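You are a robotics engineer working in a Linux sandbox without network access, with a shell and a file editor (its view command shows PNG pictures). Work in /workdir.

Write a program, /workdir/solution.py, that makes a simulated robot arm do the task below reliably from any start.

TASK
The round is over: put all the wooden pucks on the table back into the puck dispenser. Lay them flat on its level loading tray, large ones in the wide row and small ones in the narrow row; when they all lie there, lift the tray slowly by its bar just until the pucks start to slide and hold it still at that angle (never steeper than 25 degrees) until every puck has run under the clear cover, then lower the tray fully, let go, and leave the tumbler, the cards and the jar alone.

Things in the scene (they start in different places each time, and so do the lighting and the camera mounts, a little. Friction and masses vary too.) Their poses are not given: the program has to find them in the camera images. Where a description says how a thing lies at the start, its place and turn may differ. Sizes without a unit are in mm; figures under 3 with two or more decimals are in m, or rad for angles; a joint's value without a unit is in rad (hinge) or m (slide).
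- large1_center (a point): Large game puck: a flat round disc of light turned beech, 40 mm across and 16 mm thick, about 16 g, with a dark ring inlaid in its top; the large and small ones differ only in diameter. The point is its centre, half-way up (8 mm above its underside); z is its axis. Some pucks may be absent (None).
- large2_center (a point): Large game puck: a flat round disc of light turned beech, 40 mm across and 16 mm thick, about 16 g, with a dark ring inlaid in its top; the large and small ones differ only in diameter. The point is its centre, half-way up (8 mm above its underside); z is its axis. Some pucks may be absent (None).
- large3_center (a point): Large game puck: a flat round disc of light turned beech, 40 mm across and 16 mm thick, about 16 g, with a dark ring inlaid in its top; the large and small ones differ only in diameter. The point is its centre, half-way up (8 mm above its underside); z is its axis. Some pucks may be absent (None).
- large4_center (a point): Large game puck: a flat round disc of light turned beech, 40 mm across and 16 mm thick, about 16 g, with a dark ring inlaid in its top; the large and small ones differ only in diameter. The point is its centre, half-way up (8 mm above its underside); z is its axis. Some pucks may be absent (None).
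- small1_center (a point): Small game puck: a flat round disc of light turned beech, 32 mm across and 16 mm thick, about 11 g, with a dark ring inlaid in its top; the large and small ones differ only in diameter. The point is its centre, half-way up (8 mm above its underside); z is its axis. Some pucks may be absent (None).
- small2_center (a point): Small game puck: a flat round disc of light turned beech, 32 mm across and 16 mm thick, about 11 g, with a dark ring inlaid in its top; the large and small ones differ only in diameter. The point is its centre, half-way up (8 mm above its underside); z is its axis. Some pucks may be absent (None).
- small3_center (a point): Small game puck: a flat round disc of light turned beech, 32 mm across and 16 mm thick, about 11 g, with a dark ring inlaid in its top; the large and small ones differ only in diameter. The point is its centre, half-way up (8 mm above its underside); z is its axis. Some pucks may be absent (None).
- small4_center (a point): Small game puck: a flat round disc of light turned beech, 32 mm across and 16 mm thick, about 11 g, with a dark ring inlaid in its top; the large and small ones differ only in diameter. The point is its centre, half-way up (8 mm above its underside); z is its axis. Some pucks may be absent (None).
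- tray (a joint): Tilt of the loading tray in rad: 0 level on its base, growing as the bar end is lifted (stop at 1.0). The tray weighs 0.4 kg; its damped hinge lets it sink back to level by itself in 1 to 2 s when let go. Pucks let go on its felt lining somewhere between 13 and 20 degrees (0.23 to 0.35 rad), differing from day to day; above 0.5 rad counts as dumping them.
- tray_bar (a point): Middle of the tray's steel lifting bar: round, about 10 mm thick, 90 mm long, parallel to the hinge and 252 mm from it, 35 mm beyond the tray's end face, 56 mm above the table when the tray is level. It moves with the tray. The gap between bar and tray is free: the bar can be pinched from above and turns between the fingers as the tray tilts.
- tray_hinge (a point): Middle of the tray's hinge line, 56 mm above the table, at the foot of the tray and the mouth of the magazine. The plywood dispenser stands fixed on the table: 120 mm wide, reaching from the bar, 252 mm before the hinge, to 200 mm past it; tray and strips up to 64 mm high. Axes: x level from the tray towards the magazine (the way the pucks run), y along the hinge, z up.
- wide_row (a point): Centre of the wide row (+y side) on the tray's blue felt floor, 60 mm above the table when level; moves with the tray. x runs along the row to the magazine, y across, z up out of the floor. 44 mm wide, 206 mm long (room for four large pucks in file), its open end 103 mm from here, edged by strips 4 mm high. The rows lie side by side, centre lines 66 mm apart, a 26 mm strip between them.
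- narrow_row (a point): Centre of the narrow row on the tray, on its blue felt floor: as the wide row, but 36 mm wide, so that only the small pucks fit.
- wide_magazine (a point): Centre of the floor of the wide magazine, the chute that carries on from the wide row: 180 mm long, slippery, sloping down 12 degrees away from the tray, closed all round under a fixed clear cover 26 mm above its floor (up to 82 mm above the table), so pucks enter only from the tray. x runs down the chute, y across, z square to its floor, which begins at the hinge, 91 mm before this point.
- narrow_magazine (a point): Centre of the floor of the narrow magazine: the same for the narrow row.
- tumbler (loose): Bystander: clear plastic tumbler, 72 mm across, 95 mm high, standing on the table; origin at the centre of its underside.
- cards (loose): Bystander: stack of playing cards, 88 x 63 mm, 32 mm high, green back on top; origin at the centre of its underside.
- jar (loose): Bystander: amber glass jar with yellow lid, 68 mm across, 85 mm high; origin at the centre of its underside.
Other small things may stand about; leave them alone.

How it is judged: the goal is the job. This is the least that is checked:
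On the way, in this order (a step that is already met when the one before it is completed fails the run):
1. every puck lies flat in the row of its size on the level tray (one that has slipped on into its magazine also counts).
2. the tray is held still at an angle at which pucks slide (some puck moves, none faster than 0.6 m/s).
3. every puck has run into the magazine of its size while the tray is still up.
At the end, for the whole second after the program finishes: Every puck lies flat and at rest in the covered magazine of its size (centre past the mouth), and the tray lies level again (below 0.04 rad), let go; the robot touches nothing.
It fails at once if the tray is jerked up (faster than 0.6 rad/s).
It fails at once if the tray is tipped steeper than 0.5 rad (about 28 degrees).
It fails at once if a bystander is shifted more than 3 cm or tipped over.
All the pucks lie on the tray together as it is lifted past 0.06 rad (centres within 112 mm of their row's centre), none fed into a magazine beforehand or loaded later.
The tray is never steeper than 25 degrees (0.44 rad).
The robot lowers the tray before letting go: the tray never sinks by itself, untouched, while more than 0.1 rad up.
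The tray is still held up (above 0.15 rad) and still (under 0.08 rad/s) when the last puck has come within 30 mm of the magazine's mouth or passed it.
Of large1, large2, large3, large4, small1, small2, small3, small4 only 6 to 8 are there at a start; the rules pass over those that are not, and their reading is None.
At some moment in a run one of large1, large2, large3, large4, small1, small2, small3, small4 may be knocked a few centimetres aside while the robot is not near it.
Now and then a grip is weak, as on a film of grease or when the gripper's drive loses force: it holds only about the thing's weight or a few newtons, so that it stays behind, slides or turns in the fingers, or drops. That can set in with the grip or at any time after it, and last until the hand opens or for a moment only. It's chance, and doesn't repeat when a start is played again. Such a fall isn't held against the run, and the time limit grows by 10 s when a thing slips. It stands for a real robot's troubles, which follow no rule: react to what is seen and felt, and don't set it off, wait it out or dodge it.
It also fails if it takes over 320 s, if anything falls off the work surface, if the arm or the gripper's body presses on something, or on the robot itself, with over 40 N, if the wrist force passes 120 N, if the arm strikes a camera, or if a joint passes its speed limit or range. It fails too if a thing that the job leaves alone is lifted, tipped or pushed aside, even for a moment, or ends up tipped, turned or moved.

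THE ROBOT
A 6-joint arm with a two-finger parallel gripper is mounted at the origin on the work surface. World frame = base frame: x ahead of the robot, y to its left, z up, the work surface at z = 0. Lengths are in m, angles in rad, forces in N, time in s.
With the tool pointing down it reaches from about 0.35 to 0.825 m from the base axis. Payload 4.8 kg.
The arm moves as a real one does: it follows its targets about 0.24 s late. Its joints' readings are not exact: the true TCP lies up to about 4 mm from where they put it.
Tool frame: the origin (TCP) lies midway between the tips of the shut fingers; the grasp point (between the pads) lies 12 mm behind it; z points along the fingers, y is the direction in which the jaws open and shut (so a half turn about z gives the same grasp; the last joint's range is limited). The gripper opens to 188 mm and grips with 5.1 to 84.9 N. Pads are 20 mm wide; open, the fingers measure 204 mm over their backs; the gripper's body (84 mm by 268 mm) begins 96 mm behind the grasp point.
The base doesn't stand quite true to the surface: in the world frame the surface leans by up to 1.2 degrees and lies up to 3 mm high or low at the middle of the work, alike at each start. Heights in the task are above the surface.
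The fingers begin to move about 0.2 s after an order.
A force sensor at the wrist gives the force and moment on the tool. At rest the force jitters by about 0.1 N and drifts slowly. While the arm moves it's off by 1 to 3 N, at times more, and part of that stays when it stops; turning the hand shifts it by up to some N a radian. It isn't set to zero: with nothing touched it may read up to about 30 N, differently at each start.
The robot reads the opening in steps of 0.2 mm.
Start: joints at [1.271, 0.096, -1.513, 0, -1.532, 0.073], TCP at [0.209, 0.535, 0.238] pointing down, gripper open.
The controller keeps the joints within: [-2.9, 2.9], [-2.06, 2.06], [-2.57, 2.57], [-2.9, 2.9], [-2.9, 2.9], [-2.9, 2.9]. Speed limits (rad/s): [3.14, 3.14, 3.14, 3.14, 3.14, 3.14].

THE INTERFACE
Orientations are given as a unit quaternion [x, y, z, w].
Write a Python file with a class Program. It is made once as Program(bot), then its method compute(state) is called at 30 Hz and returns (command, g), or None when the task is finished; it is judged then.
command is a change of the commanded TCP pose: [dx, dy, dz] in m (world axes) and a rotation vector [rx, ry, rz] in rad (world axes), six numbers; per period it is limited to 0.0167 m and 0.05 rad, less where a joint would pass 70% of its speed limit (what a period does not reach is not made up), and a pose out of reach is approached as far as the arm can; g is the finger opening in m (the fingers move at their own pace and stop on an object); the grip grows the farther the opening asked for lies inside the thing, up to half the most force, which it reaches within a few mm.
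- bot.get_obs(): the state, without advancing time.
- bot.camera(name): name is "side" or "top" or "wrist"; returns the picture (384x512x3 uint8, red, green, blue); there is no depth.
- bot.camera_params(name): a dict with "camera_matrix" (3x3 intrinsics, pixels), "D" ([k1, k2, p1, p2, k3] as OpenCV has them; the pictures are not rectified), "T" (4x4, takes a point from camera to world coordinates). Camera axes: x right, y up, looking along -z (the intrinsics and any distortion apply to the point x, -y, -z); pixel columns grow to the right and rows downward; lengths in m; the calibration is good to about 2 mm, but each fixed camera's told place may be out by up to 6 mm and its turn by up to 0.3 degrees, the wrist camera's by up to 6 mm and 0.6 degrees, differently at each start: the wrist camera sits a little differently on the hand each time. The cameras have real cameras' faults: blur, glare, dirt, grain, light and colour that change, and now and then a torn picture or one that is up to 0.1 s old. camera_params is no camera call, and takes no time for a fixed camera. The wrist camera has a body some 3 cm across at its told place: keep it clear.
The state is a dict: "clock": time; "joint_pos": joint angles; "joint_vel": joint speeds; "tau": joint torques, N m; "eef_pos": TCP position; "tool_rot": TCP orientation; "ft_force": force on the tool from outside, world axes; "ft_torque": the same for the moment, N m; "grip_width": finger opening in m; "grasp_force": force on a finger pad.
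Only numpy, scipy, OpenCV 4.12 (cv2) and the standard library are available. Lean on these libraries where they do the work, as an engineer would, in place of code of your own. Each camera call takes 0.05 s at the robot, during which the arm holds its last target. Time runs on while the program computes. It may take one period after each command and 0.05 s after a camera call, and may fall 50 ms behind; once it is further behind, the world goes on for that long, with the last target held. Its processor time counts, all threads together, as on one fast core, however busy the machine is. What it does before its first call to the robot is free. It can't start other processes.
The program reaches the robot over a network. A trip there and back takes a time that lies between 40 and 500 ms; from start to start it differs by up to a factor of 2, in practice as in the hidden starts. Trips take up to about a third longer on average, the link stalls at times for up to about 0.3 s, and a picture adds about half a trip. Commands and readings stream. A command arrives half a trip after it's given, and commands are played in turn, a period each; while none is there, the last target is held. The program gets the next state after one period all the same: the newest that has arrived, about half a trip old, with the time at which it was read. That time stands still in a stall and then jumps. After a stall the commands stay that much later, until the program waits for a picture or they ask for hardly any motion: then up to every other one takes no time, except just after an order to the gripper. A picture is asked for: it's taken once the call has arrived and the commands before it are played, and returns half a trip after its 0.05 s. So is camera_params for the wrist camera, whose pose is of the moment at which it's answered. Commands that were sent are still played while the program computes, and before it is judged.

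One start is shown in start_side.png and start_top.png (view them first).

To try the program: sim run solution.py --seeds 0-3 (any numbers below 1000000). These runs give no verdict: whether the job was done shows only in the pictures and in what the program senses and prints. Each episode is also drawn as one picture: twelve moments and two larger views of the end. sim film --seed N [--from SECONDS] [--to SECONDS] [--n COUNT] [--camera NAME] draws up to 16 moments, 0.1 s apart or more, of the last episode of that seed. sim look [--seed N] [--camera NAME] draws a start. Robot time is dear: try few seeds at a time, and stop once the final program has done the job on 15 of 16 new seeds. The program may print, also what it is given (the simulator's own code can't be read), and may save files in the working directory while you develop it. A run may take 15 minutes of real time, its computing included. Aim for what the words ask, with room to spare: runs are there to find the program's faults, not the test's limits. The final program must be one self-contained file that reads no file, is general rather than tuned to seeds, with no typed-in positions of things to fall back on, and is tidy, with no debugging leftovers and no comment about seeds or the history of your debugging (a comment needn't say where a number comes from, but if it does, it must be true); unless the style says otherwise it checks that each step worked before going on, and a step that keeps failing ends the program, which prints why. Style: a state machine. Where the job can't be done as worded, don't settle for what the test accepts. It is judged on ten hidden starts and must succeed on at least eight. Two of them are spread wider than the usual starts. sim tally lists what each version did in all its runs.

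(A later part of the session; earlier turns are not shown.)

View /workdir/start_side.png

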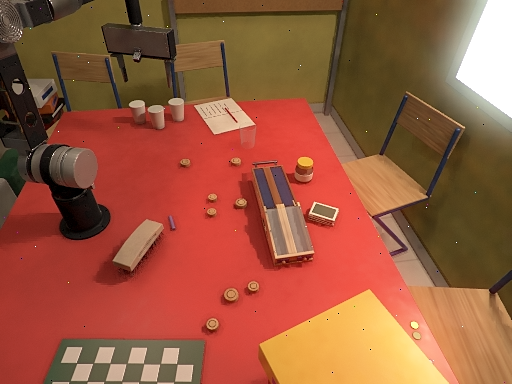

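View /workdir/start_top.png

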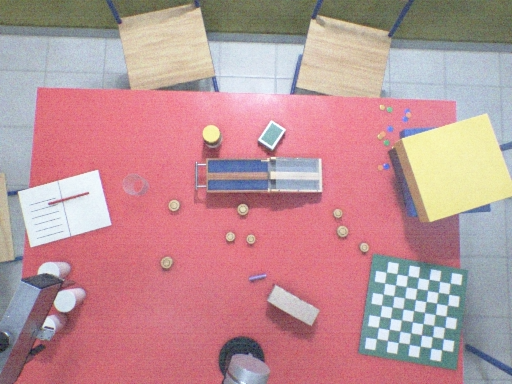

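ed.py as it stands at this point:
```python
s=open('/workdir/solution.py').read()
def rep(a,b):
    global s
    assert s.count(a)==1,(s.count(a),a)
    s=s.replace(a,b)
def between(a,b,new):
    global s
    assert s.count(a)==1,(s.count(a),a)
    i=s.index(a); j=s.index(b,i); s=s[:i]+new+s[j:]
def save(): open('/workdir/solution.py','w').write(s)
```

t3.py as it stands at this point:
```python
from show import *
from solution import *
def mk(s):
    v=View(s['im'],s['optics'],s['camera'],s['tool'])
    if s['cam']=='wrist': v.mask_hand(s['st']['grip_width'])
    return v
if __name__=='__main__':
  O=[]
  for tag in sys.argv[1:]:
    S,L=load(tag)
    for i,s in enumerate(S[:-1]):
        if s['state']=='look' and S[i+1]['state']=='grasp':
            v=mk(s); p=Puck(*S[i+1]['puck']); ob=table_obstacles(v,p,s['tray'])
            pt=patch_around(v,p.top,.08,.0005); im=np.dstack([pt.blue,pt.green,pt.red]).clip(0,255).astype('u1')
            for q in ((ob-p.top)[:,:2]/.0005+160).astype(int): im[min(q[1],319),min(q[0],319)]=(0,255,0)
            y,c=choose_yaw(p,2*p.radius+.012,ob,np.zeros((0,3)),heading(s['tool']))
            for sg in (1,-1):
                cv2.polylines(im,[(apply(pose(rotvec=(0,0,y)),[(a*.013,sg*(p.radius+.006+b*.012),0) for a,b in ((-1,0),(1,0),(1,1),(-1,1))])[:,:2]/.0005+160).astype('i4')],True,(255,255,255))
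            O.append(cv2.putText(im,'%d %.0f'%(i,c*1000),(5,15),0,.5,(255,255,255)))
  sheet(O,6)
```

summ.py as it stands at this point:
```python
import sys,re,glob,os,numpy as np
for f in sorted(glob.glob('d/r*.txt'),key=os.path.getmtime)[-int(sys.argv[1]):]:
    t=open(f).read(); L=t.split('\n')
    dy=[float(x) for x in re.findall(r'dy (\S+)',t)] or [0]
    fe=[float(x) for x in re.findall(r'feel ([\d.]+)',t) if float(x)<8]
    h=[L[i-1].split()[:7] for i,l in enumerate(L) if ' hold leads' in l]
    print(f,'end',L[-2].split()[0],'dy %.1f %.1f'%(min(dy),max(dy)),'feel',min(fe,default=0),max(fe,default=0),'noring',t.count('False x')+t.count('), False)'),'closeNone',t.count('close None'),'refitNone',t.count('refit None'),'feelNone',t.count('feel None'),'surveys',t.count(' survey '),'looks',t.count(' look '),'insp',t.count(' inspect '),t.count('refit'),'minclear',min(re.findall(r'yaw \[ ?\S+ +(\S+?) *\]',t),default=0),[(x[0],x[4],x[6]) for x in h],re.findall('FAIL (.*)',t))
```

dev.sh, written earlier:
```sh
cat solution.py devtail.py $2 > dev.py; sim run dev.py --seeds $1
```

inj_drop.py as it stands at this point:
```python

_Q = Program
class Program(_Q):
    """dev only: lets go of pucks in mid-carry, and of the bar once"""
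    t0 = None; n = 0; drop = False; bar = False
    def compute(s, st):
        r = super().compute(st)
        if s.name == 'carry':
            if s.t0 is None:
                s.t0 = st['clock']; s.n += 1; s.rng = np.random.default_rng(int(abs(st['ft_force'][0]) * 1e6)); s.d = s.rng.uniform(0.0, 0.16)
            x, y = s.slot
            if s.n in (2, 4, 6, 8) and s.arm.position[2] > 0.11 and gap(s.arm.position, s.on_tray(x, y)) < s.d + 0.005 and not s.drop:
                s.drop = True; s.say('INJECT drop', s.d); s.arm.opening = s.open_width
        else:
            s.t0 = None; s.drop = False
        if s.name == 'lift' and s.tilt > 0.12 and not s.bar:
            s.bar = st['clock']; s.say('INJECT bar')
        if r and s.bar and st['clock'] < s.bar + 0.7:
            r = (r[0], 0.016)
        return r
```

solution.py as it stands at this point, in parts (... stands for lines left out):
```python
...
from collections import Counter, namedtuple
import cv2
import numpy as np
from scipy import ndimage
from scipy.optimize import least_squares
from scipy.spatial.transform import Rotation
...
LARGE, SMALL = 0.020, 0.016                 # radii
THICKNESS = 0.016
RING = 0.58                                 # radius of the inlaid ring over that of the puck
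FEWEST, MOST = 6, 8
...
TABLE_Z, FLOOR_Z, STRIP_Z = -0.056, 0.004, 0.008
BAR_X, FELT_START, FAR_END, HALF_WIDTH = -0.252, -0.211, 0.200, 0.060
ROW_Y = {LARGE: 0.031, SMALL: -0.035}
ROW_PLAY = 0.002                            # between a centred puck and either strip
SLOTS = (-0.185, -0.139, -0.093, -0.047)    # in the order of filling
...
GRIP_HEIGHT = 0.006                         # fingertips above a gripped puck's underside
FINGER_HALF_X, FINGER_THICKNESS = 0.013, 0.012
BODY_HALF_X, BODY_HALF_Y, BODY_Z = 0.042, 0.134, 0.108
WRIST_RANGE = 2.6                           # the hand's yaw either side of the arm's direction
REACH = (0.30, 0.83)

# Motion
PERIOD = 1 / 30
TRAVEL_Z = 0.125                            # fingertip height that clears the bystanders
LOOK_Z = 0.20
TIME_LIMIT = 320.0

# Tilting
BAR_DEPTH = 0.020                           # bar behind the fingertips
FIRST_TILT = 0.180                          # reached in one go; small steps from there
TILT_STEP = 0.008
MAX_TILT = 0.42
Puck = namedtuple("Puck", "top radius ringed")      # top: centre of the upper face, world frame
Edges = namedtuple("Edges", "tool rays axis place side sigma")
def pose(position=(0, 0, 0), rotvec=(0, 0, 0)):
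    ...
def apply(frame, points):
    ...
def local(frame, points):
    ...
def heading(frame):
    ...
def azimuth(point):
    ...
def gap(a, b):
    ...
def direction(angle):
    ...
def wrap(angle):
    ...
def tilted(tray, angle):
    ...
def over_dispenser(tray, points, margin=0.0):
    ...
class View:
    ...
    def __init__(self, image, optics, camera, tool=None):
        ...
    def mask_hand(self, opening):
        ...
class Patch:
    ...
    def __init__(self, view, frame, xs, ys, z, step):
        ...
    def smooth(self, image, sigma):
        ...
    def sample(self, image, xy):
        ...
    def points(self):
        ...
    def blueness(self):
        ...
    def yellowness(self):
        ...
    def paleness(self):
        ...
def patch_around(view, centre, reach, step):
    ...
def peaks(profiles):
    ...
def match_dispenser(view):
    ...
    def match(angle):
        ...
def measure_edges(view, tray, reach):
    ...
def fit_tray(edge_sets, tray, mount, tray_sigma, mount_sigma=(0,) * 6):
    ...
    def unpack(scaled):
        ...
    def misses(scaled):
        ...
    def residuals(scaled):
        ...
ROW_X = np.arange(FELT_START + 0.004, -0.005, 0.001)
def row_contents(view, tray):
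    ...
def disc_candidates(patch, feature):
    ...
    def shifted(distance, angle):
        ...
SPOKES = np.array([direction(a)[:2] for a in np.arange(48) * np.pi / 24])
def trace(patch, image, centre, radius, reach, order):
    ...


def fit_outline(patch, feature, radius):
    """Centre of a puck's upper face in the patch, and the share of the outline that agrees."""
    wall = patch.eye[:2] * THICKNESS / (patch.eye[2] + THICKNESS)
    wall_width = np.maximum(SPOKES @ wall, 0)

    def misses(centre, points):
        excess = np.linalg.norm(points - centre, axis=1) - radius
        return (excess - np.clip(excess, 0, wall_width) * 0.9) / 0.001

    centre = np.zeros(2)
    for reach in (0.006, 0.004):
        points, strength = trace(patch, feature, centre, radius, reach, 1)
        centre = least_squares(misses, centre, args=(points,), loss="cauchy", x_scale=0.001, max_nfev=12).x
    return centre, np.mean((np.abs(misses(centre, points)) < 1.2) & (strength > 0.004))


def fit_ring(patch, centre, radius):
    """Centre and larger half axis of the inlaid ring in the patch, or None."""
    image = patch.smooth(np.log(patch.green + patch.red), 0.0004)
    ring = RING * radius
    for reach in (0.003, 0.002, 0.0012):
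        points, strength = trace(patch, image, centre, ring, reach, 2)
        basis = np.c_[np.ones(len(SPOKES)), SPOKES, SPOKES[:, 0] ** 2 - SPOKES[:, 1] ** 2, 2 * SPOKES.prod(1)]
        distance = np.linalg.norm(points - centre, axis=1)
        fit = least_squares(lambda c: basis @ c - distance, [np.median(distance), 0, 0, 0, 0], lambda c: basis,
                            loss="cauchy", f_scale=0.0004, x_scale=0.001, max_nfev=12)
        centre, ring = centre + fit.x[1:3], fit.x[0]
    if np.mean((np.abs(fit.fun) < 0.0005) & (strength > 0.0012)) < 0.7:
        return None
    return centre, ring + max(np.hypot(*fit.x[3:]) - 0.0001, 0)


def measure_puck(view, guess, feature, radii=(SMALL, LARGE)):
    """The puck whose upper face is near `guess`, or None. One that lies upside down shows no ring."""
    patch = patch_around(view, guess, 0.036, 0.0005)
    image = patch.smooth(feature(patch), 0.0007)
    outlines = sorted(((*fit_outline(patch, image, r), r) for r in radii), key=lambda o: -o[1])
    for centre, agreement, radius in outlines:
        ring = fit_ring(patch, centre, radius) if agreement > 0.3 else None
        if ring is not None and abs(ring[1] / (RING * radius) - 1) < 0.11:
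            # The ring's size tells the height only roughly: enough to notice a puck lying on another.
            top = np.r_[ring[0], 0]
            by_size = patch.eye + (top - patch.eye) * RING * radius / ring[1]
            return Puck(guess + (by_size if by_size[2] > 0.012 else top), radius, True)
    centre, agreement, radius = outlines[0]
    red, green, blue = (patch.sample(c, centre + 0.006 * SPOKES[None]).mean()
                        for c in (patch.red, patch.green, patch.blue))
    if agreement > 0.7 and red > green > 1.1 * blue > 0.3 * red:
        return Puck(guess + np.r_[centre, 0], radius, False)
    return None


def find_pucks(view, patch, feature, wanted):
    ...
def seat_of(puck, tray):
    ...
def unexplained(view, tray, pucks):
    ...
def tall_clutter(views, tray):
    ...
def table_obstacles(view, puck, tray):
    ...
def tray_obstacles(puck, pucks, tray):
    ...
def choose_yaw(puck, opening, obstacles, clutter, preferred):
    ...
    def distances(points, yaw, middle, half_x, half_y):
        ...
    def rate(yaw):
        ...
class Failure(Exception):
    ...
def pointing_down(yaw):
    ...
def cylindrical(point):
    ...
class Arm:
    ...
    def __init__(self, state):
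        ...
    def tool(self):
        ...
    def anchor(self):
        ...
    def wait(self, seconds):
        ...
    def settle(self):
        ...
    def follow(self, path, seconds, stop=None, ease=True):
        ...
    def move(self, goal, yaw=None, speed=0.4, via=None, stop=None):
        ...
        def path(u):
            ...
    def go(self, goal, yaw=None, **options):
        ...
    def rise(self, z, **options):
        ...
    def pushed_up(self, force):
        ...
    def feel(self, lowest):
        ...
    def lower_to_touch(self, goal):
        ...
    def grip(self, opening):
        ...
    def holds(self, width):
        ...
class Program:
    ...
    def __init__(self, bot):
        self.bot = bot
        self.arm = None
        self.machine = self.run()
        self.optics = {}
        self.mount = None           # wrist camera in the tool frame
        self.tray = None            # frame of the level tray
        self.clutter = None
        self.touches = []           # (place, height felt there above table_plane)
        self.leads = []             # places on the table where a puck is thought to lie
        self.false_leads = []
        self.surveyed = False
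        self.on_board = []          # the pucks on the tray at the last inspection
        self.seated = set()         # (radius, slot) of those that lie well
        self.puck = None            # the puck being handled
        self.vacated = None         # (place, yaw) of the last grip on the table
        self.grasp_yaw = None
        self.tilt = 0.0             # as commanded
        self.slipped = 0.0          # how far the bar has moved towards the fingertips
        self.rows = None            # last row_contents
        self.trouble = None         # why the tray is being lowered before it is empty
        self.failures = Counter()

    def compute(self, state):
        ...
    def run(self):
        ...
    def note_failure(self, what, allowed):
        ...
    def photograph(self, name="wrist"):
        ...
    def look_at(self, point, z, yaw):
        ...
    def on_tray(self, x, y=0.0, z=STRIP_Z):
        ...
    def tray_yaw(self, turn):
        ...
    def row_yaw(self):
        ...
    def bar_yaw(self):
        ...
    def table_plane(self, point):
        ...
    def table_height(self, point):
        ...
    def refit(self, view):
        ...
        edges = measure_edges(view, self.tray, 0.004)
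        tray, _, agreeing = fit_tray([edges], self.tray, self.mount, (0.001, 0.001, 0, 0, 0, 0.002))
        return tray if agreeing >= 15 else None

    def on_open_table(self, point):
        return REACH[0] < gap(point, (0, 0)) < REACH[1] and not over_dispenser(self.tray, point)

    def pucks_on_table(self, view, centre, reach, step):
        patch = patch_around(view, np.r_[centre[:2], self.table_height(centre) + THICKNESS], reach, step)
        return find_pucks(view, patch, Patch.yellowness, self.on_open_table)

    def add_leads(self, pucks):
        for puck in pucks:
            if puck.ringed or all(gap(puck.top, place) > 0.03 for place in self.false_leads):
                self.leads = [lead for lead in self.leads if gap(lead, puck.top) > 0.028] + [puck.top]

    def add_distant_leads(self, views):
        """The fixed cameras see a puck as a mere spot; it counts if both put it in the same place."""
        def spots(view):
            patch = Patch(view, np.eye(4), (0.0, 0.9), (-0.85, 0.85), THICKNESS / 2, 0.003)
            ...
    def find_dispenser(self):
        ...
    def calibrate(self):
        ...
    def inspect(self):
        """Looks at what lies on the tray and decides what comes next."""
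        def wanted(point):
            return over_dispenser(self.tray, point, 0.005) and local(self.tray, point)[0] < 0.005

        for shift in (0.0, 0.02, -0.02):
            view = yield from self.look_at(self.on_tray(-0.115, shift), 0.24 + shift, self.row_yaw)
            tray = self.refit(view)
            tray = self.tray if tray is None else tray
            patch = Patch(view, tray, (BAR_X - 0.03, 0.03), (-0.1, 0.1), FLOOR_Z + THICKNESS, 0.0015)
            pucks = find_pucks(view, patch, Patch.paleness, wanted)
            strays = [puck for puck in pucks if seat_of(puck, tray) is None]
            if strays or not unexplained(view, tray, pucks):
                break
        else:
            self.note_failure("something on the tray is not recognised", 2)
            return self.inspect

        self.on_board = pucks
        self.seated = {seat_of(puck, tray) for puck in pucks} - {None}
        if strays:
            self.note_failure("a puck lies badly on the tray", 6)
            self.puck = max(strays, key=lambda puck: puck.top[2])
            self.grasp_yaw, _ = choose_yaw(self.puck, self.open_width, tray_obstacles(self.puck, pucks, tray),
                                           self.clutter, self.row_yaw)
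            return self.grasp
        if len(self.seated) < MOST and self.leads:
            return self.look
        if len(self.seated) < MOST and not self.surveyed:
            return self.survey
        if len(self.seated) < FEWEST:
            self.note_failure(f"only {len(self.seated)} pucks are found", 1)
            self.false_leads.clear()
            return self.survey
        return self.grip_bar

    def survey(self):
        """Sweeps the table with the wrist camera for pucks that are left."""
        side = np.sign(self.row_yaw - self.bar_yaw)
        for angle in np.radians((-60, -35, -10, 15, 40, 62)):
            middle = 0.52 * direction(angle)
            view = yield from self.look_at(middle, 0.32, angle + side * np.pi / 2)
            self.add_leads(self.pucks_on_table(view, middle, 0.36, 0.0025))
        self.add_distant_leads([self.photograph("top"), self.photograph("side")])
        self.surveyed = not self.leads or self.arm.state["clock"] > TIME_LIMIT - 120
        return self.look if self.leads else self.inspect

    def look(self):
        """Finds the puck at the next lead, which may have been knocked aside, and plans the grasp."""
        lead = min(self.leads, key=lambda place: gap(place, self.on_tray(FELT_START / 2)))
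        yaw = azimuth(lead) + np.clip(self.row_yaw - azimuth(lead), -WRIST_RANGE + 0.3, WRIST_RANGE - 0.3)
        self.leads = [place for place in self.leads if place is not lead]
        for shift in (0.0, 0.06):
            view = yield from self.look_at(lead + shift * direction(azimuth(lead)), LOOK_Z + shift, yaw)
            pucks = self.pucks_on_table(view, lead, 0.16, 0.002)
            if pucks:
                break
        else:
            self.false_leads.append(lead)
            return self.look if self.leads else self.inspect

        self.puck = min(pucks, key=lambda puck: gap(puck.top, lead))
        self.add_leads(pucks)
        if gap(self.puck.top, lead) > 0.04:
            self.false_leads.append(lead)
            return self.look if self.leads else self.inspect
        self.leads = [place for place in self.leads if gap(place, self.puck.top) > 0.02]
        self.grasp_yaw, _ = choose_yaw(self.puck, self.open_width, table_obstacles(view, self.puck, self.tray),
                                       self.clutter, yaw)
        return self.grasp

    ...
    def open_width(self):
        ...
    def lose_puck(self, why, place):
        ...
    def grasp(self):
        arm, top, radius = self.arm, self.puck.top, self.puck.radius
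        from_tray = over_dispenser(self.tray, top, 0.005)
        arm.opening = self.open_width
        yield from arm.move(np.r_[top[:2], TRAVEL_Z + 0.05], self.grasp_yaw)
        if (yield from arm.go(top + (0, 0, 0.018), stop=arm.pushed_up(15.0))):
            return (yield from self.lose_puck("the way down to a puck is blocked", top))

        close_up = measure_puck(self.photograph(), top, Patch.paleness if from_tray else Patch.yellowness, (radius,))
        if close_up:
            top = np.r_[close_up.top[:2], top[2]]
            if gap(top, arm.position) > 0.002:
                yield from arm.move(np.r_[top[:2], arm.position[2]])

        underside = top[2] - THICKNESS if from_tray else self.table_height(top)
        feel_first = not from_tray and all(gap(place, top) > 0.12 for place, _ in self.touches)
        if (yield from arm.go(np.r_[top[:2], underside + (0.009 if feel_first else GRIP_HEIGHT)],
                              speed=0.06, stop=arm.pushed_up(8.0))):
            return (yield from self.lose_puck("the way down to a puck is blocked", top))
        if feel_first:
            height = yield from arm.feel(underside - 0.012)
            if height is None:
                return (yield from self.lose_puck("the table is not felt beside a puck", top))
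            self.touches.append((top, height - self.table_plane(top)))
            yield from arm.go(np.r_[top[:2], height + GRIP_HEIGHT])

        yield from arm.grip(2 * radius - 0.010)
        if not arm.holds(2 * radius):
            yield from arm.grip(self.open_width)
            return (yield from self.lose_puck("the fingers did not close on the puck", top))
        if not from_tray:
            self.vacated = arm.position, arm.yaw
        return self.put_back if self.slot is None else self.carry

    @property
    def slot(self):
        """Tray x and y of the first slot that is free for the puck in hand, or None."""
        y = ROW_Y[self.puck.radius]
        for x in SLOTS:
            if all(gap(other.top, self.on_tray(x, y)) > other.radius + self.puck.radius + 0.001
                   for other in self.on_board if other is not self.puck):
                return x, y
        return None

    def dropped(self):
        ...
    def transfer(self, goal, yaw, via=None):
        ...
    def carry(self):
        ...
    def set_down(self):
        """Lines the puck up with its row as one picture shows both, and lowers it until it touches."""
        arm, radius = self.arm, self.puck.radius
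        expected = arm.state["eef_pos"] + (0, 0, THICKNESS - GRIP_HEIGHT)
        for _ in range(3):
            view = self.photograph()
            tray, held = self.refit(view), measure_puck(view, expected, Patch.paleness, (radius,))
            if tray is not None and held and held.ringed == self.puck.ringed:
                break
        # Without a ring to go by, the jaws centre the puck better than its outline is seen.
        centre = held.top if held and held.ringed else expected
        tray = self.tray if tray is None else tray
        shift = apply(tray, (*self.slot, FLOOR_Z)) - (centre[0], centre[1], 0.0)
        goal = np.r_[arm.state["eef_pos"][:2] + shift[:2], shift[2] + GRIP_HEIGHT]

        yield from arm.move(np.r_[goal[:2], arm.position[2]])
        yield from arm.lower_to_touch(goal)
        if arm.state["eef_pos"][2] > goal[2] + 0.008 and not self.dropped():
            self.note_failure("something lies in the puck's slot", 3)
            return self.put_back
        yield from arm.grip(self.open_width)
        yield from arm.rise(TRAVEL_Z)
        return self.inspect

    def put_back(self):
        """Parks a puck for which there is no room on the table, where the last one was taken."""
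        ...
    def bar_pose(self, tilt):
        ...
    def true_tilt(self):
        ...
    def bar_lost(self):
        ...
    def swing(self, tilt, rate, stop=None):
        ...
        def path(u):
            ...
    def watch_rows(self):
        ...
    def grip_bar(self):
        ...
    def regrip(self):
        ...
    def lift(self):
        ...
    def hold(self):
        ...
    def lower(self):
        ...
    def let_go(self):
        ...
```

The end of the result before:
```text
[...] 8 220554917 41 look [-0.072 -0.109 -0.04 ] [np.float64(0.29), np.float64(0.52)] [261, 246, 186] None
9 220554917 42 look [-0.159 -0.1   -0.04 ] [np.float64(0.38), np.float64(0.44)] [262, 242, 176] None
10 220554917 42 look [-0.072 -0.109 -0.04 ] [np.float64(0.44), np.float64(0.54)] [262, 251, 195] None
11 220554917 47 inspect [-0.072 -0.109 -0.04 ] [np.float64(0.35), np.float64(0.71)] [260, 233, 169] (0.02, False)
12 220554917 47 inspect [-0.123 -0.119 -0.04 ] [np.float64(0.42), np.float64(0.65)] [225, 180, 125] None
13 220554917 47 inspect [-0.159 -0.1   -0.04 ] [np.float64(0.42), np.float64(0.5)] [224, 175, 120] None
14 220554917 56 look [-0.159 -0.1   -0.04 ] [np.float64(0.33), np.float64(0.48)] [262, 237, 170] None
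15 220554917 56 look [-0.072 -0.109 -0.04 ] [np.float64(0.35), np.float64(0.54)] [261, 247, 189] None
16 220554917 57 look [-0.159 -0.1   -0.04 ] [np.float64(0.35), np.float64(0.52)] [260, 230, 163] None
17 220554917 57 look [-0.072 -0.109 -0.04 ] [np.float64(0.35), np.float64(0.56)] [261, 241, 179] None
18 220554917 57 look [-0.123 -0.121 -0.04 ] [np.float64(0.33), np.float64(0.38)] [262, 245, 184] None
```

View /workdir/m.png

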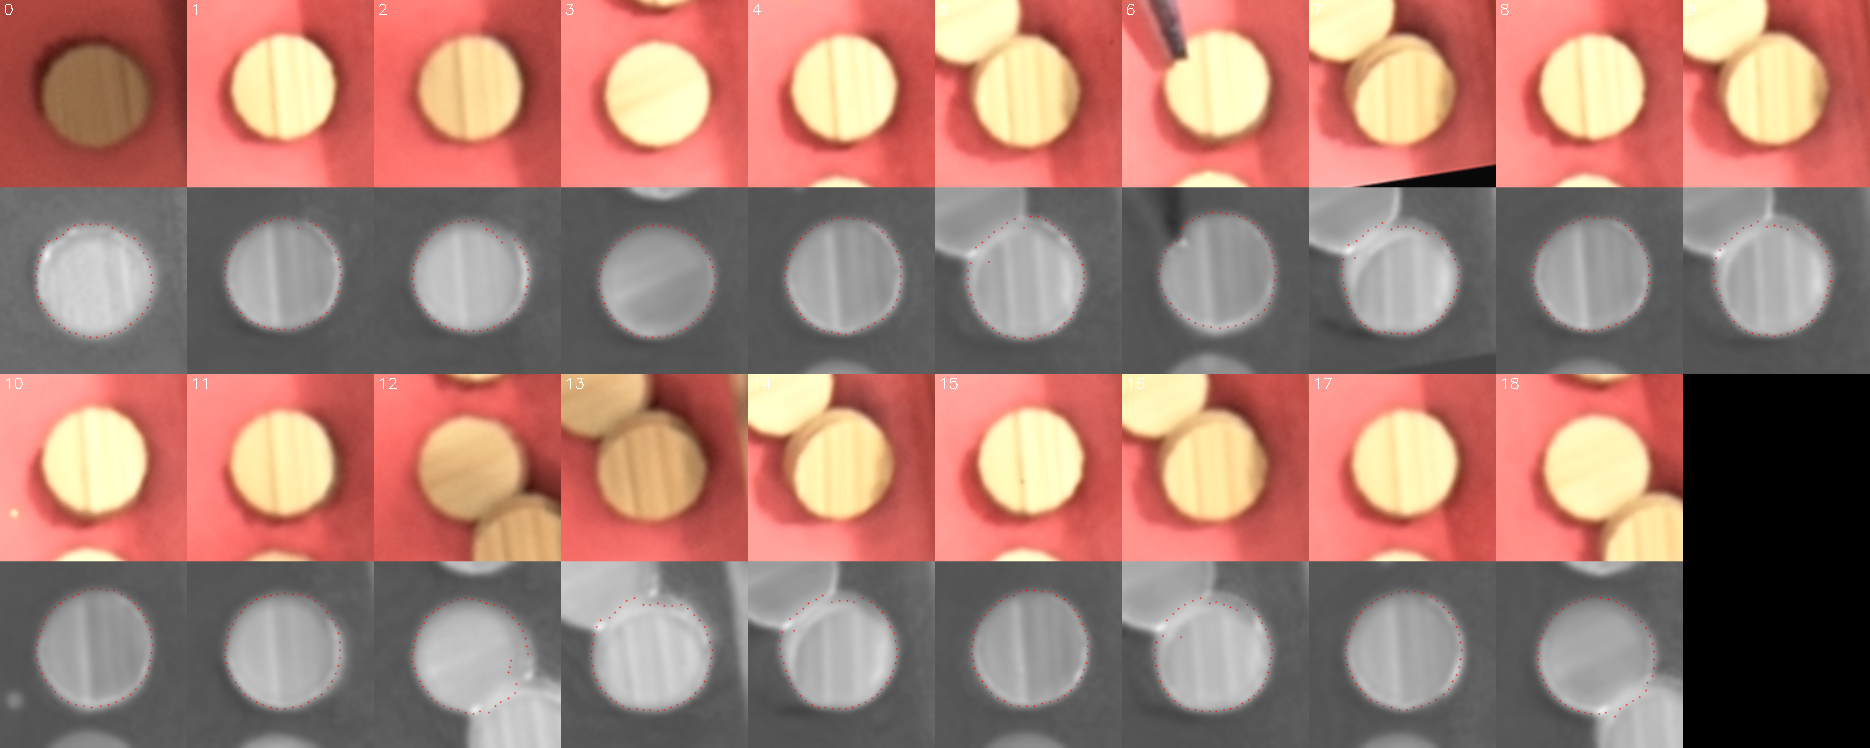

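```bash
cd /workdir; python3 - <<'E'
from ed import *
between('''    def misses(centre, points):''','''def fit_ring''','''    def misses(fit, points):
        excess = np.linalg.norm(points - fit[:2], axis=1) - radius - fit[2]
        return (excess - np.clip(excess, 0, wall_width) * 0.9) / 0.001

    fit = np.array([0.0, 0.0, 0.0008])          # centre, and how much blur swells the outline
    for reach in (0.006, 0.004):
        points, strength = trace(patch, feature, fit[:2], radius + fit[2], reach, 1)
        fit = least_squares(misses, fit, args=(points,), bounds=([-0.012, -0.012, -0.0002], [0.012, 0.012, 0.002]),
                            loss="cauchy", x_scale=0.001, max_nfev=10).x
    return fit[:2], np.mean((np.abs(misses(fit, points)) < 1.2) & (strength > 0.004))


''')
rep("if agreement > 0.7 and red > green > 1.1 * blue > 0.3 * red:","if agreement > 0.65 and 1.03 * red > green > 1.1 * blue > 0.3 * red:")
rep('''        yield from arm.grip(2 * radius - 0.010)
        if not arm.holds(2 * radius):
''','''        yield from arm.grip(2 * SMALL - 0.010)
        radius = next((r for r in ROW_Y if arm.holds(2 * r)), None)
        if radius is None:
''')
rep('''        if not from_tray:
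            self.vacated''','''        self.on_board = [puck for puck in self.on_board if puck is not self.puck]
        self.puck = self.puck._replace(radius=radius)
        if not from_tray:
            self.vacated''')
rep("for other in self.on_board if other is not self.puck):","for other in self.on_board):")
save()
E
cat > t6.py <<'E'
from t3 import *
import solution, collections
from multiprocessing import Pool
real=solution.fit_ring
def one(f):
    S,L=pickle.load(open(f,'rb')); C=collections.Counter(); E=[]; X=[]
    for i,s in enumerate(S):
        if s['cam']!='wrist' or s['state'] not in('look','inspect','survey'): continue
        v=mk(s); P=Program(None); P.tray=s['tray']; st=s['state']
        def det():
            if st=='inspect':
                pt=Patch(v,P.tray,(BAR_X-.03,.03),(-.1,.1),FLOOR_Z+THICKNESS,.0015)
                return find_pucks(v,pt,Patch.paleness,lambda q:over_dispenser(P.tray,q,.005) and local(P.tray,q)[0]<.005)
            c=v.tool[:3,3]+.06*v.tool[:3,0]
            return P.pucks_on_table(v,c,*((.16,.002) if st=='look' else (.36,.0025)))
        solution.fit_ring=real; A=det()
        solution.fit_ring=lambda *a:None; B=det()
        for a in A:
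            if not a.ringed: X.append((f,i,st,a.top,a.radius)); continue
            m=[b for b in B if gap(a.top,b.top)<.01]
            C[st,'miss' if not m else 'ok' if m[0].radius==a.radius else 'size']+=1
            if m: E.append((st,gap(a.top,m[0].top),abs(local(P.tray,a.top)[1]-local(P.tray,m[0].top)[1])))
    ims=[]
    for f,i,st,t,r in X:
        p=patch_around(mk(S[i]),t,.04,.0007); ims.append(cv2.putText(np.dstack([p.blue,p.green,p.red]).clip(0,255).astype('u1'),'%s %d %s %d'%(f[-8:-4],i,st[0],r*1000),(2,10),0,.33,(255,255,255)))
    return C,E,ims
if __name__=='__main__':
    R=Pool(4).map(one,sorted(glob.glob('d/r*.pkl'))[-int(sys.argv[1]):])
    print(sorted(sum((r[0] for r in R),collections.Counter()).items()))
    for st in('look','inspect','survey'): print(st,np.percentile([e[1:] for r in R for e in r[1] if e[0]==st],[50,95,99,100],axis=0).T*1000)
    sheet([i for r in R for i in r[2]],14)
E
time OMP_NUM_THREADS=1 python3 t6.py 15
```

View /workdir/m.png

```text
[(('inspect', 'ok'), 505), (('look', 'miss'), 2), (('look', 'ok'), 191), (('survey', 'miss'), 1), (('survey', 'ok'), 9), (('survey', 'size'), 4)]
look [[0.4069 0.8177 1.3771 3.5345]
 [0.2308 0.6037 1.2075 2.1097]]
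inspect [[0.2774 0.532  0.6473 1.5134]
 [0.2281 0.4955 0.5553 1.0963]]
survey [[0.5549 3.1002 4.7669 5.1836]
 [0.3069 2.1643 3.3225 3.612 ]]

real	0m24.687s
user	1m16.342s
sys	0m2.302s
```

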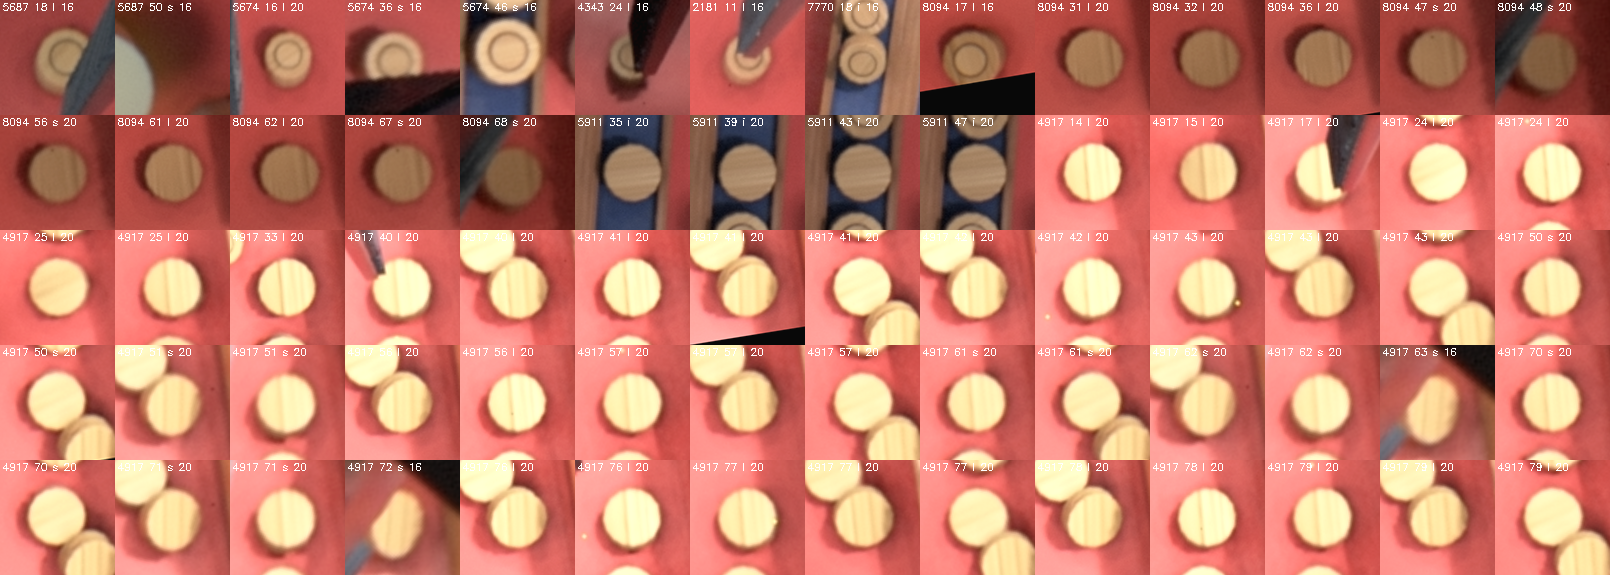

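```bash
cd /workdir; python3 - <<'E'
from ed import *
rep('''    def pucks_on_table(self, view, centre, reach, step):
''','''    def pucks_on_table(self, view, centre, reach, step):
        def wanted(point):
            """Not a puck on the tray either, which seen from the side seems to lie beyond it."""
            sight = view.camera[:3, 3] - point
            return (self.on_open_table(point)
                    and not over_dispenser(self.tray, point + sight * (FLOOR_Z - TABLE_Z) / sight[2]))

''')
rep("Patch.yellowness, self.on_open_table)","Patch.yellowness, wanted)")
rep("if puck.ringed or all(gap(puck.top, place) > 0.03 for place in self.false_leads):",
    "if puck.ringed or sum(gap(puck.top, place) < 0.03 for place in self.false_leads) < 2:")
rep('''        self.surveyed = not self.leads or self.arm.state["clock"] > TIME_LIMIT - 120
''','''        self.surveyed = True
''')
between('''            pucks = self.pucks_on_table(view, lead''','''        self.leads = [place for place in self.leads if gap(place, self.puck.top) > 0.02]''','''            pucks, known = self.pucks_on_table(view, lead, 0.16, 0.002), len(self.leads)
            self.add_leads(pucks)
            self.puck = min(pucks, key=lambda puck: gap(puck.top, lead), default=None)
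            found = self.puck is not None and gap(self.puck.top, lead) < 0.04
            if found or len(self.leads) > known:
                break
        if not found:
            self.note_failure("no puck lies where one was expected", 12)
            self.false_leads.append(lead)
            return self.look if self.leads else self.inspect

''')
rep('''        yield from arm.grip(self.open_width)
        yield from arm.rise(TRAVEL_Z)
        return self.inspect

    def put_back''','''        yield from arm.grip(self.open_width)
        yield from arm.rise(TRAVEL_Z)
        if arm.state["clock"] < LAST_EXTRA_SURVEY:
            self.surveyed = False
        return self.inspect

    def put_back''')
rep("TIME_LIMIT = 320.0","LAST_EXTRA_SURVEY = 215.0                   # s; later, a sweep is repeated only for a lost puck")
rep('''        if len(self.seated) < FEWEST:
''','''        if self.most_seated < FEWEST:
''')
rep('''        if strays:
            self.note''','''        self.most_seated = max(self.most_seated, len(self.seated))
        if strays:
            self.note''')
rep('''        self.puck = None            # the puck being''','''        self.most_seated = 0        # a loaded puck may be knocked on into the magazine
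        self.puck = None            # the puck being''')
save()
E
cat > inj2.py <<'E'

_Q = Program
class Program(_Q):
    """dev only: mid-carry drops, one blocked slot, one lost bar"""
    t0 = None; n = 0; drop = False; bar = False; forced = None
    @property
    def slot(s):
        r = _Q.slot.fget(s)
        if s.forced is None and s.name == 'carry' and s.n >= 3 and (s.puck.radius, SLOTS[0]) in s.seated:
            s.forced = s.n; s.say('INJECT slot')
        if s.forced == s.n and s.name in ('carry', 'set_down'):
            return SLOTS[0] + 0.012, r[1]
        return r
    def carry(s):
        s.n += 1; s.drop = False
        s.d = np.random.default_rng(int(abs(s.arm.state['ft_force'][0]) * 1e6)).uniform(0.06, 0.16)
        return (yield from _Q.carry(s))
    def compute(s, st):
        r = super().compute(st)
        if s.name == 'carry' and s.n in (2, 6, 8) and s.forced != s.n:
            x, y = s.slot
            if s.arm.position[2] > 0.11 and gap(s.arm.position, s.on_tray(x, y)) < s.d and not s.drop:
                s.drop = True; s.say('INJECT drop', s.d); s.arm.opening = s.open_width
        if s.name == 'lift' and s.tilt > 0.13 and not s.bar:
            s.bar = st['clock']; s.say('INJECT bar')
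        if r and s.bar and st['clock'] < s.bar + 1.6:
            r = (r[0], 0.016)
        return r
E
sh dev.sh 21-23 inj2.py; python3 summ.py 3 | cut -c1-260
```

```text
seed 21: ran (244.34 s, 2.68 s of it while the program computed)
  peaks (forces smoothed over 0.04 s; joint_speed as a share of its limit): {'wrist_N': 25.31, 'joint_speed': 0.48}
  printed:
    46.0 s: the puck slipped from the fingers
    72.6 s: something lies in the puck's slot
    79.2 s: a puck is put back on the table
    106.8 s: the puck slipped from the fingers
    110.3 s: no puck lies where one was expected
    137.1 s: the puck slipped from the fingers
    138.7 s: a puck lies badly on the tray
    151.8 s: no puck lies where one was expected
    213.3 s: the tray does not follow the hand
    222.1 s: the tray is not level and empty
    Done: the pucks are in the dispenser.
    tag 221148571 loaded [0.016, 0.016, 0.016, 0.02, 0.02, 0.02] tilt 0.180
seed 22: ran (237.73 s, 1.47 s of it while the program computed)
  peaks (forces smoothed over 0.04 s; joint_speed as a share of its limit): {'wrist_N': 25.77, 'joint_speed': 0.49}
  printed:
    42.9 s: the puck slipped from the fingers
    53.6 s: something lies in the puck's slot
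    59.4 s: a puck is put back on the table
    98.3 s: the puck slipped from the fingers
    125.2 s: the puck slipped from the fingers
    127.0 s: a puck lies badly on the tray
    145.3 s: the puck slipped from the fingers
    Done: the pucks are in the dispenser.
    tag 221153133 loaded [0.016, 0.016, 0.016, 0.016, 0.02, 0.02, 0.02, 0.02] tilt 0.260
seed 23: ran (239.12 s, 1.3 s of it while the program computed)
  peaks (forces smoothed over 0.04 s; joint_speed as a share of its limit): {'wrist_N': 25.24, 'joint_speed': 0.49}
  printed:
    42.3 s: the puck slipped from the fingers
    55.0 s: something lies in the puck's slot
    62.6 s: a puck is put back on the table
    81.3 s: no puck lies where one was expected
    105.9 s: the puck slipped from the fingers
    109.0 s: no puck lies where one was expected
    132.5 s: the puck slipped from the fingers
    Done: the pucks are in the dispenser.
    tag 221151539 loaded [0.016, 0.016, 0.016, 0.016, 0.02, 0.02, 0.02, 0.02] tilt 0.284
seed 21 drawn, picture: /workdir/pics/film_20_21.png
seed 22 drawn, picture: /workdir/pics/film_20_22.png
seed 23 drawn, picture: /workdir/pics/film_20_23.png
3 run
d/r221148571.txt end 242.8 dy -0.2 2.0 feel 4.14 4.94 noring 0 closeNone 0 refitNone 0 feelNone 0 surveys 1 looks 12 insp 13 27 minclear 0.013 [('231.1', '0.172', '2.4')] ['the puck slipped from the fingers', "something lies in the puck's slot", 'a puck is put
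d/r221151539.txt end 237.5 dy -0.6 0.1 feel 3.54 4.46 noring 20 closeNone 1 refitNone 0 feelNone 0 surveys 0 looks 14 insp 13 24 minclear 0.007 [('226.8', '0.200', '15.1')] ['the puck slipped from the fingers', "something lies in the puck's slot", 'a puck is p
d/r221153133.txt end 236.2 dy -77.0 1.1 feel 3.7 7.62 noring 0 closeNone 0 refitNone 0 feelNone 0 surveys 0 looks 12 insp 14 25 minclear 0.014 [('224.8', '0.232', '0.0')] ['the puck slipped from the fingers', "something lies in the puck's slot", 'a puck is put
```

```bash
cd /workdir; for t in 221148571 221151539 221153133; do grep -A400 -m1 grip_bar d/r$t.txt | cut -c1-120 | head -24; echo; done; grep -B3 -A3 'close None' d/r221151539.txt | cut -c1-150
python3 -c "
from t3 import *
I=[]
for t in ('221148571','221151539','221153133'):
  S,L=load(t); k=[i for i,s in enumerate(S) if s['state']=='lift']
  I+=[S[i]['im'][...,::-1] for i in (k[0],k[-1],-1)]
sheet(I)"
```

View /workdir/m.png

```text
203.4 grip_bar leads 0 seated 6
206.2   refit [ 0.03 -0.21 -0.  ] shot 58
209.0 lift leads 0 seated 6
210.9 INJECT bar
212.7   tilt 0.180 true 0.129 slip 13.4 (False, np.False_) [163 151] [202 196] [-10.8  17.3  -2.7] shot 59
213.3   tilt 0.180 true 0.130 slip 13.4 (np.False_, np.False_) [163 151] [202 196] [-9.9 20.3 -1.8] shot 60
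213.3 FAIL the tray does not follow the hand
213.3 lower leads 0 seated 6
217.4 let_go leads 0 seated 6
220.5   refit [-0.08  0.36 -0.  ] shot 61
221.3   refit [-0.08  0.38  0.  ] shot 62
222.1   refit [-0.12  0.38 -0.  ] shot 63
222.1 FAIL the tray is not level and empty
222.1 grip_bar leads 0 seated 6
224.0   refit [-0.04  0.02  0.  ] shot 64
226.7 lift leads 0 seated 6
230.4   tilt 0.180 true 0.172 slip 2.3 (False, np.False_) [167 155] [202 202] [-8.4 10.9 -5.1] shot 65
231.1   tilt 0.180 true 0.172 slip 2.4 (np.True_, np.False_) [169 155] [202 202] [-8.2 11.  -4.8] shot 66
231.1 hold leads 0 seated 6
231.4   tilt 0.180 true 0.171 slip 2.4 (np.True_, np.False_) [169 158] [202 202] [-8.2 10.8 -5. ] shot 67
231.8   tilt 0.180 true 0.171 slip 2.6 (np.True_, np.False_) [151 149] [202 202] [-8.7 13.2 -4.3] shot 68
232.2   tilt 0.180 true 0.170 slip 2.7 (np.True_, np.False_) [129 127] [202 202] [-8.7 13.6 -4.1] shot 69
232.6   tilt 0.180 true 0.171 slip 2.5 (np.True_, np.False_) [102 100] [202 202] [-8.9 13.5 -4. ] shot 70
233.0   tilt 0.180 true 0.173 slip 2.4 (np.True_, np.False_) [71 69] [202 202] [-9.  14.2 -2.4] shot 71

201.4 grip_bar leads 0 seated 8
204.3   refit [-0.52 -0.99 -0.  ] shot 54
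206.9 lift leads 0 seated 8
208.9 INJECT bar
210.7   tilt 0.180 true 0.169 slip 0.0 (False, np.False_) [202 202] [202 202] [-23.8  21.2  -4.1] shot 55
211.2   tilt 0.180 true 0.170 slip 0.0 (np.False_, np.False_) [202 202] [202 202] [-23.1  25.9  -3.8] shot 56
212.4   tilt 0.188 true 0.171 slip 0.0 (np.False_, np.False_) [202 202] [202 202] [-23.6  25.4  -4. ] shot 57
213.6   tilt 0.196 true 0.174 slip 0.0 (np.False_, np.False_) [202 202] [202 202] [-23.   25.1  -4. ] shot 58
214.8   tilt 0.204 true 0.177 slip 0.0 (np.False_, np.False_) [202 202] [202 202] [-22.1  24.9  -4.2] shot 59
216.0   tilt 0.212 true 0.180 slip 0.0 (np.False_, np.False_) [202 202] [202 202] [-21.5  25.   -4.2] shot 60
217.2   tilt 0.220 true 0.187 slip 0.0 (np.False_, np.False_) [202 202] [202 202] [-21.5  23.9  -4.3] shot 61
218.4   tilt 0.228 true 0.194 slip 0.0 (np.False_, np.False_) [202 202] [202 202] [-20.6  23.2  -4.4] shot 62
219.6   tilt 0.236 true 0.202 slip 0.0 (np.False_, np.False_) [202 202] [202 202] [-20.5  22.4  -4.8] shot 63
220.8   tilt 0.244 true 0.209 slip 0.0 (np.False_, np.False_) [202 202] [202 202] [-20.5  21.7  -4.5] shot 64
222.0   tilt 0.252 true 0.216 slip 0.0 (np.False_, np.False_) [202 202] [202 202] [-20.1  20.7  -4.9] shot 65
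223.2   tilt 0.260 true 0.224 slip 0.0 (np.False_, np.False_) [202 202] [202 202] [-20.6  21.7  -5.5] shot 66
224.4   tilt 0.268 true 0.232 slip 0.0 (np.False_, np.False_) [202 202] [202 202] [-20.4  21.9  -5.3] shot 67
225.6   tilt 0.276 true 0.239 slip 0.0 (np.False_, np.False_) [202 202] [202 202] [-20.3  21.4  -5. ] shot 68
226.8   tilt 0.284 true 0.200 slip 15.1 (np.True_, np.False_) [154 150] [202 202] [-20.1  22.   -4.5] shot 69
226.8 hold leads 0 seated 8
227.2   tilt 0.284 true 0.200 slip 15.1 (np.True_, np.False_) [113 109] [202 202] [-20.2  21.9  -4.3] shot 70
227.6   tilt 0.284 true 0.203 slip 15.0 (np.True_, np.False_) [57 53] [202 202] [-21.1  23.1  -2.4] shot 71
228.0   tilt 0.284 true 0.202 slip 15.1 (np.True_, np.True_) [0 0] [202 202] [-21.   23.4  -2.4] shot 72
228.6   tilt 0.284 true 0.202 slip 15.1 (np.False_, np.True_) [0 0] [202 202] [-21.   23.1  -2.6] shot 73

203.2 grip_bar leads 0 seated 8
206.1   refit [ 0.11  0.35 -0.  ] shot 54
208.9 lift leads 0 seated 8
210.8 INJECT bar
212.6   tilt 0.180 true 0.175 slip 0.0 (False, np.False_) [202 202] [202 202] [ -7.7 -10.3 -31.7] shot 55
213.1   tilt 0.180 true 0.176 slip 0.0 (np.False_, np.False_) [202 202] [202 202] [ -8.8  -7.7 -30.8] shot 56
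214.3   tilt 0.188 true 0.177 slip 0.0 (np.False_, np.False_) [202 202] [202 202] [ -8.7  -6.5 -31.1] shot 57
215.5   tilt 0.196 true 0.180 slip 0.0 (np.False_, np.False_) [202 202] [202 202] [ -8.3  -6.9 -31.6] shot 58
216.6   tilt 0.204 true 0.184 slip 0.0 (np.False_, np.False_) [202 202] [202 202] [ -7.3  -7.  -31.4] shot 59
217.8   tilt 0.212 true 0.187 slip 0.0 (np.False_, np.False_) [202 202] [202 202] [ -6.8  -6.9 -31.4] shot 60
218.9   tilt 0.220 true 0.194 slip 0.0 (np.False_, np.False_) [202 202] [202 202] [ -5.9  -7.7 -31.6] shot 61
220.2   tilt 0.228 true 0.201 slip 0.0 (np.False_, np.False_) [202 202] [202 202] [ -5.2  -9.  -31.8] shot 62
221.3   tilt 0.236 true 0.209 slip 0.0 (np.False_, np.False_) [202 202] [202 202] [ -4.5  -9.8 -32.3] shot 63
222.5   tilt 0.244 true 0.217 slip 0.0 (np.False_, np.False_) [202 202] [202 202] [ -4.3 -10.3 -32.9] shot 64
223.7   tilt 0.252 true 0.224 slip 0.0 (np.False_, np.False_) [202 202] [202 202] [ -4.3  -9.7 -32.8] shot 65
224.8   tilt 0.260 true 0.232 slip 0.0 (np.True_, np.False_) [202 194] [202 202] [ -4.5  -9.6 -32.7] shot 66
224.8 hold leads 0 seated 8
225.2   tilt 0.260 true 0.199 slip 10.5 (np.True_, np.False_) [181 177] [202 202] [ -4.5 -10.  -32.9] shot 67
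225.5   tilt 0.260 true 0.199 slip 10.4 (np.True_, np.False_) [163 156] [202 202] [ -4.6  -9.8 -32.4] shot 68
225.9   tilt 0.260 true 0.200 slip 10.3 (np.True_, np.False_) [138 132] [202 202] [ -4.3  -9.8 -32.5] shot 69
226.4   tilt 0.260 true 0.204 slip 9.8 (np.True_, np.False_) [107 104] [202 202] [ -5.4  -8.4 -30.4] shot 70
226.7   tilt 0.260 true 0.203 slip 10.0 (np.True_, np.False_) [51 42] [202 202] [ -5.3  -8.7 -30.5] shot 71
227.1   tilt 0.260 true 0.204 slip 9.7 (np.True_, np.True_) [2 2] [202 202] [ -5.1  -8.7 -30.6] shot 72
227.5   tilt 0.260 true 0.203 slip 9.8 (np.False_, np.True_) [2 2] [202 202] [ -5.4  -8.8 -30.2] shot 73

109.0 look leads 5 seated 3
110.5   yaw [2.11  0.009] pref 1.41 5719
110.5 grasp leads 4 seated 3
112.9   close None
114.7   yaw 2.11 Puck(top=array([ 0.5581, -0.0319,  0.0194]), radius=0.02, ringed=False) w 0.039035 z 0.009238772619468722 [np.float64(-1.1), np.float
114.7 carry leads 4 seated 3
117.2 set_down leads 4 seated 3
```

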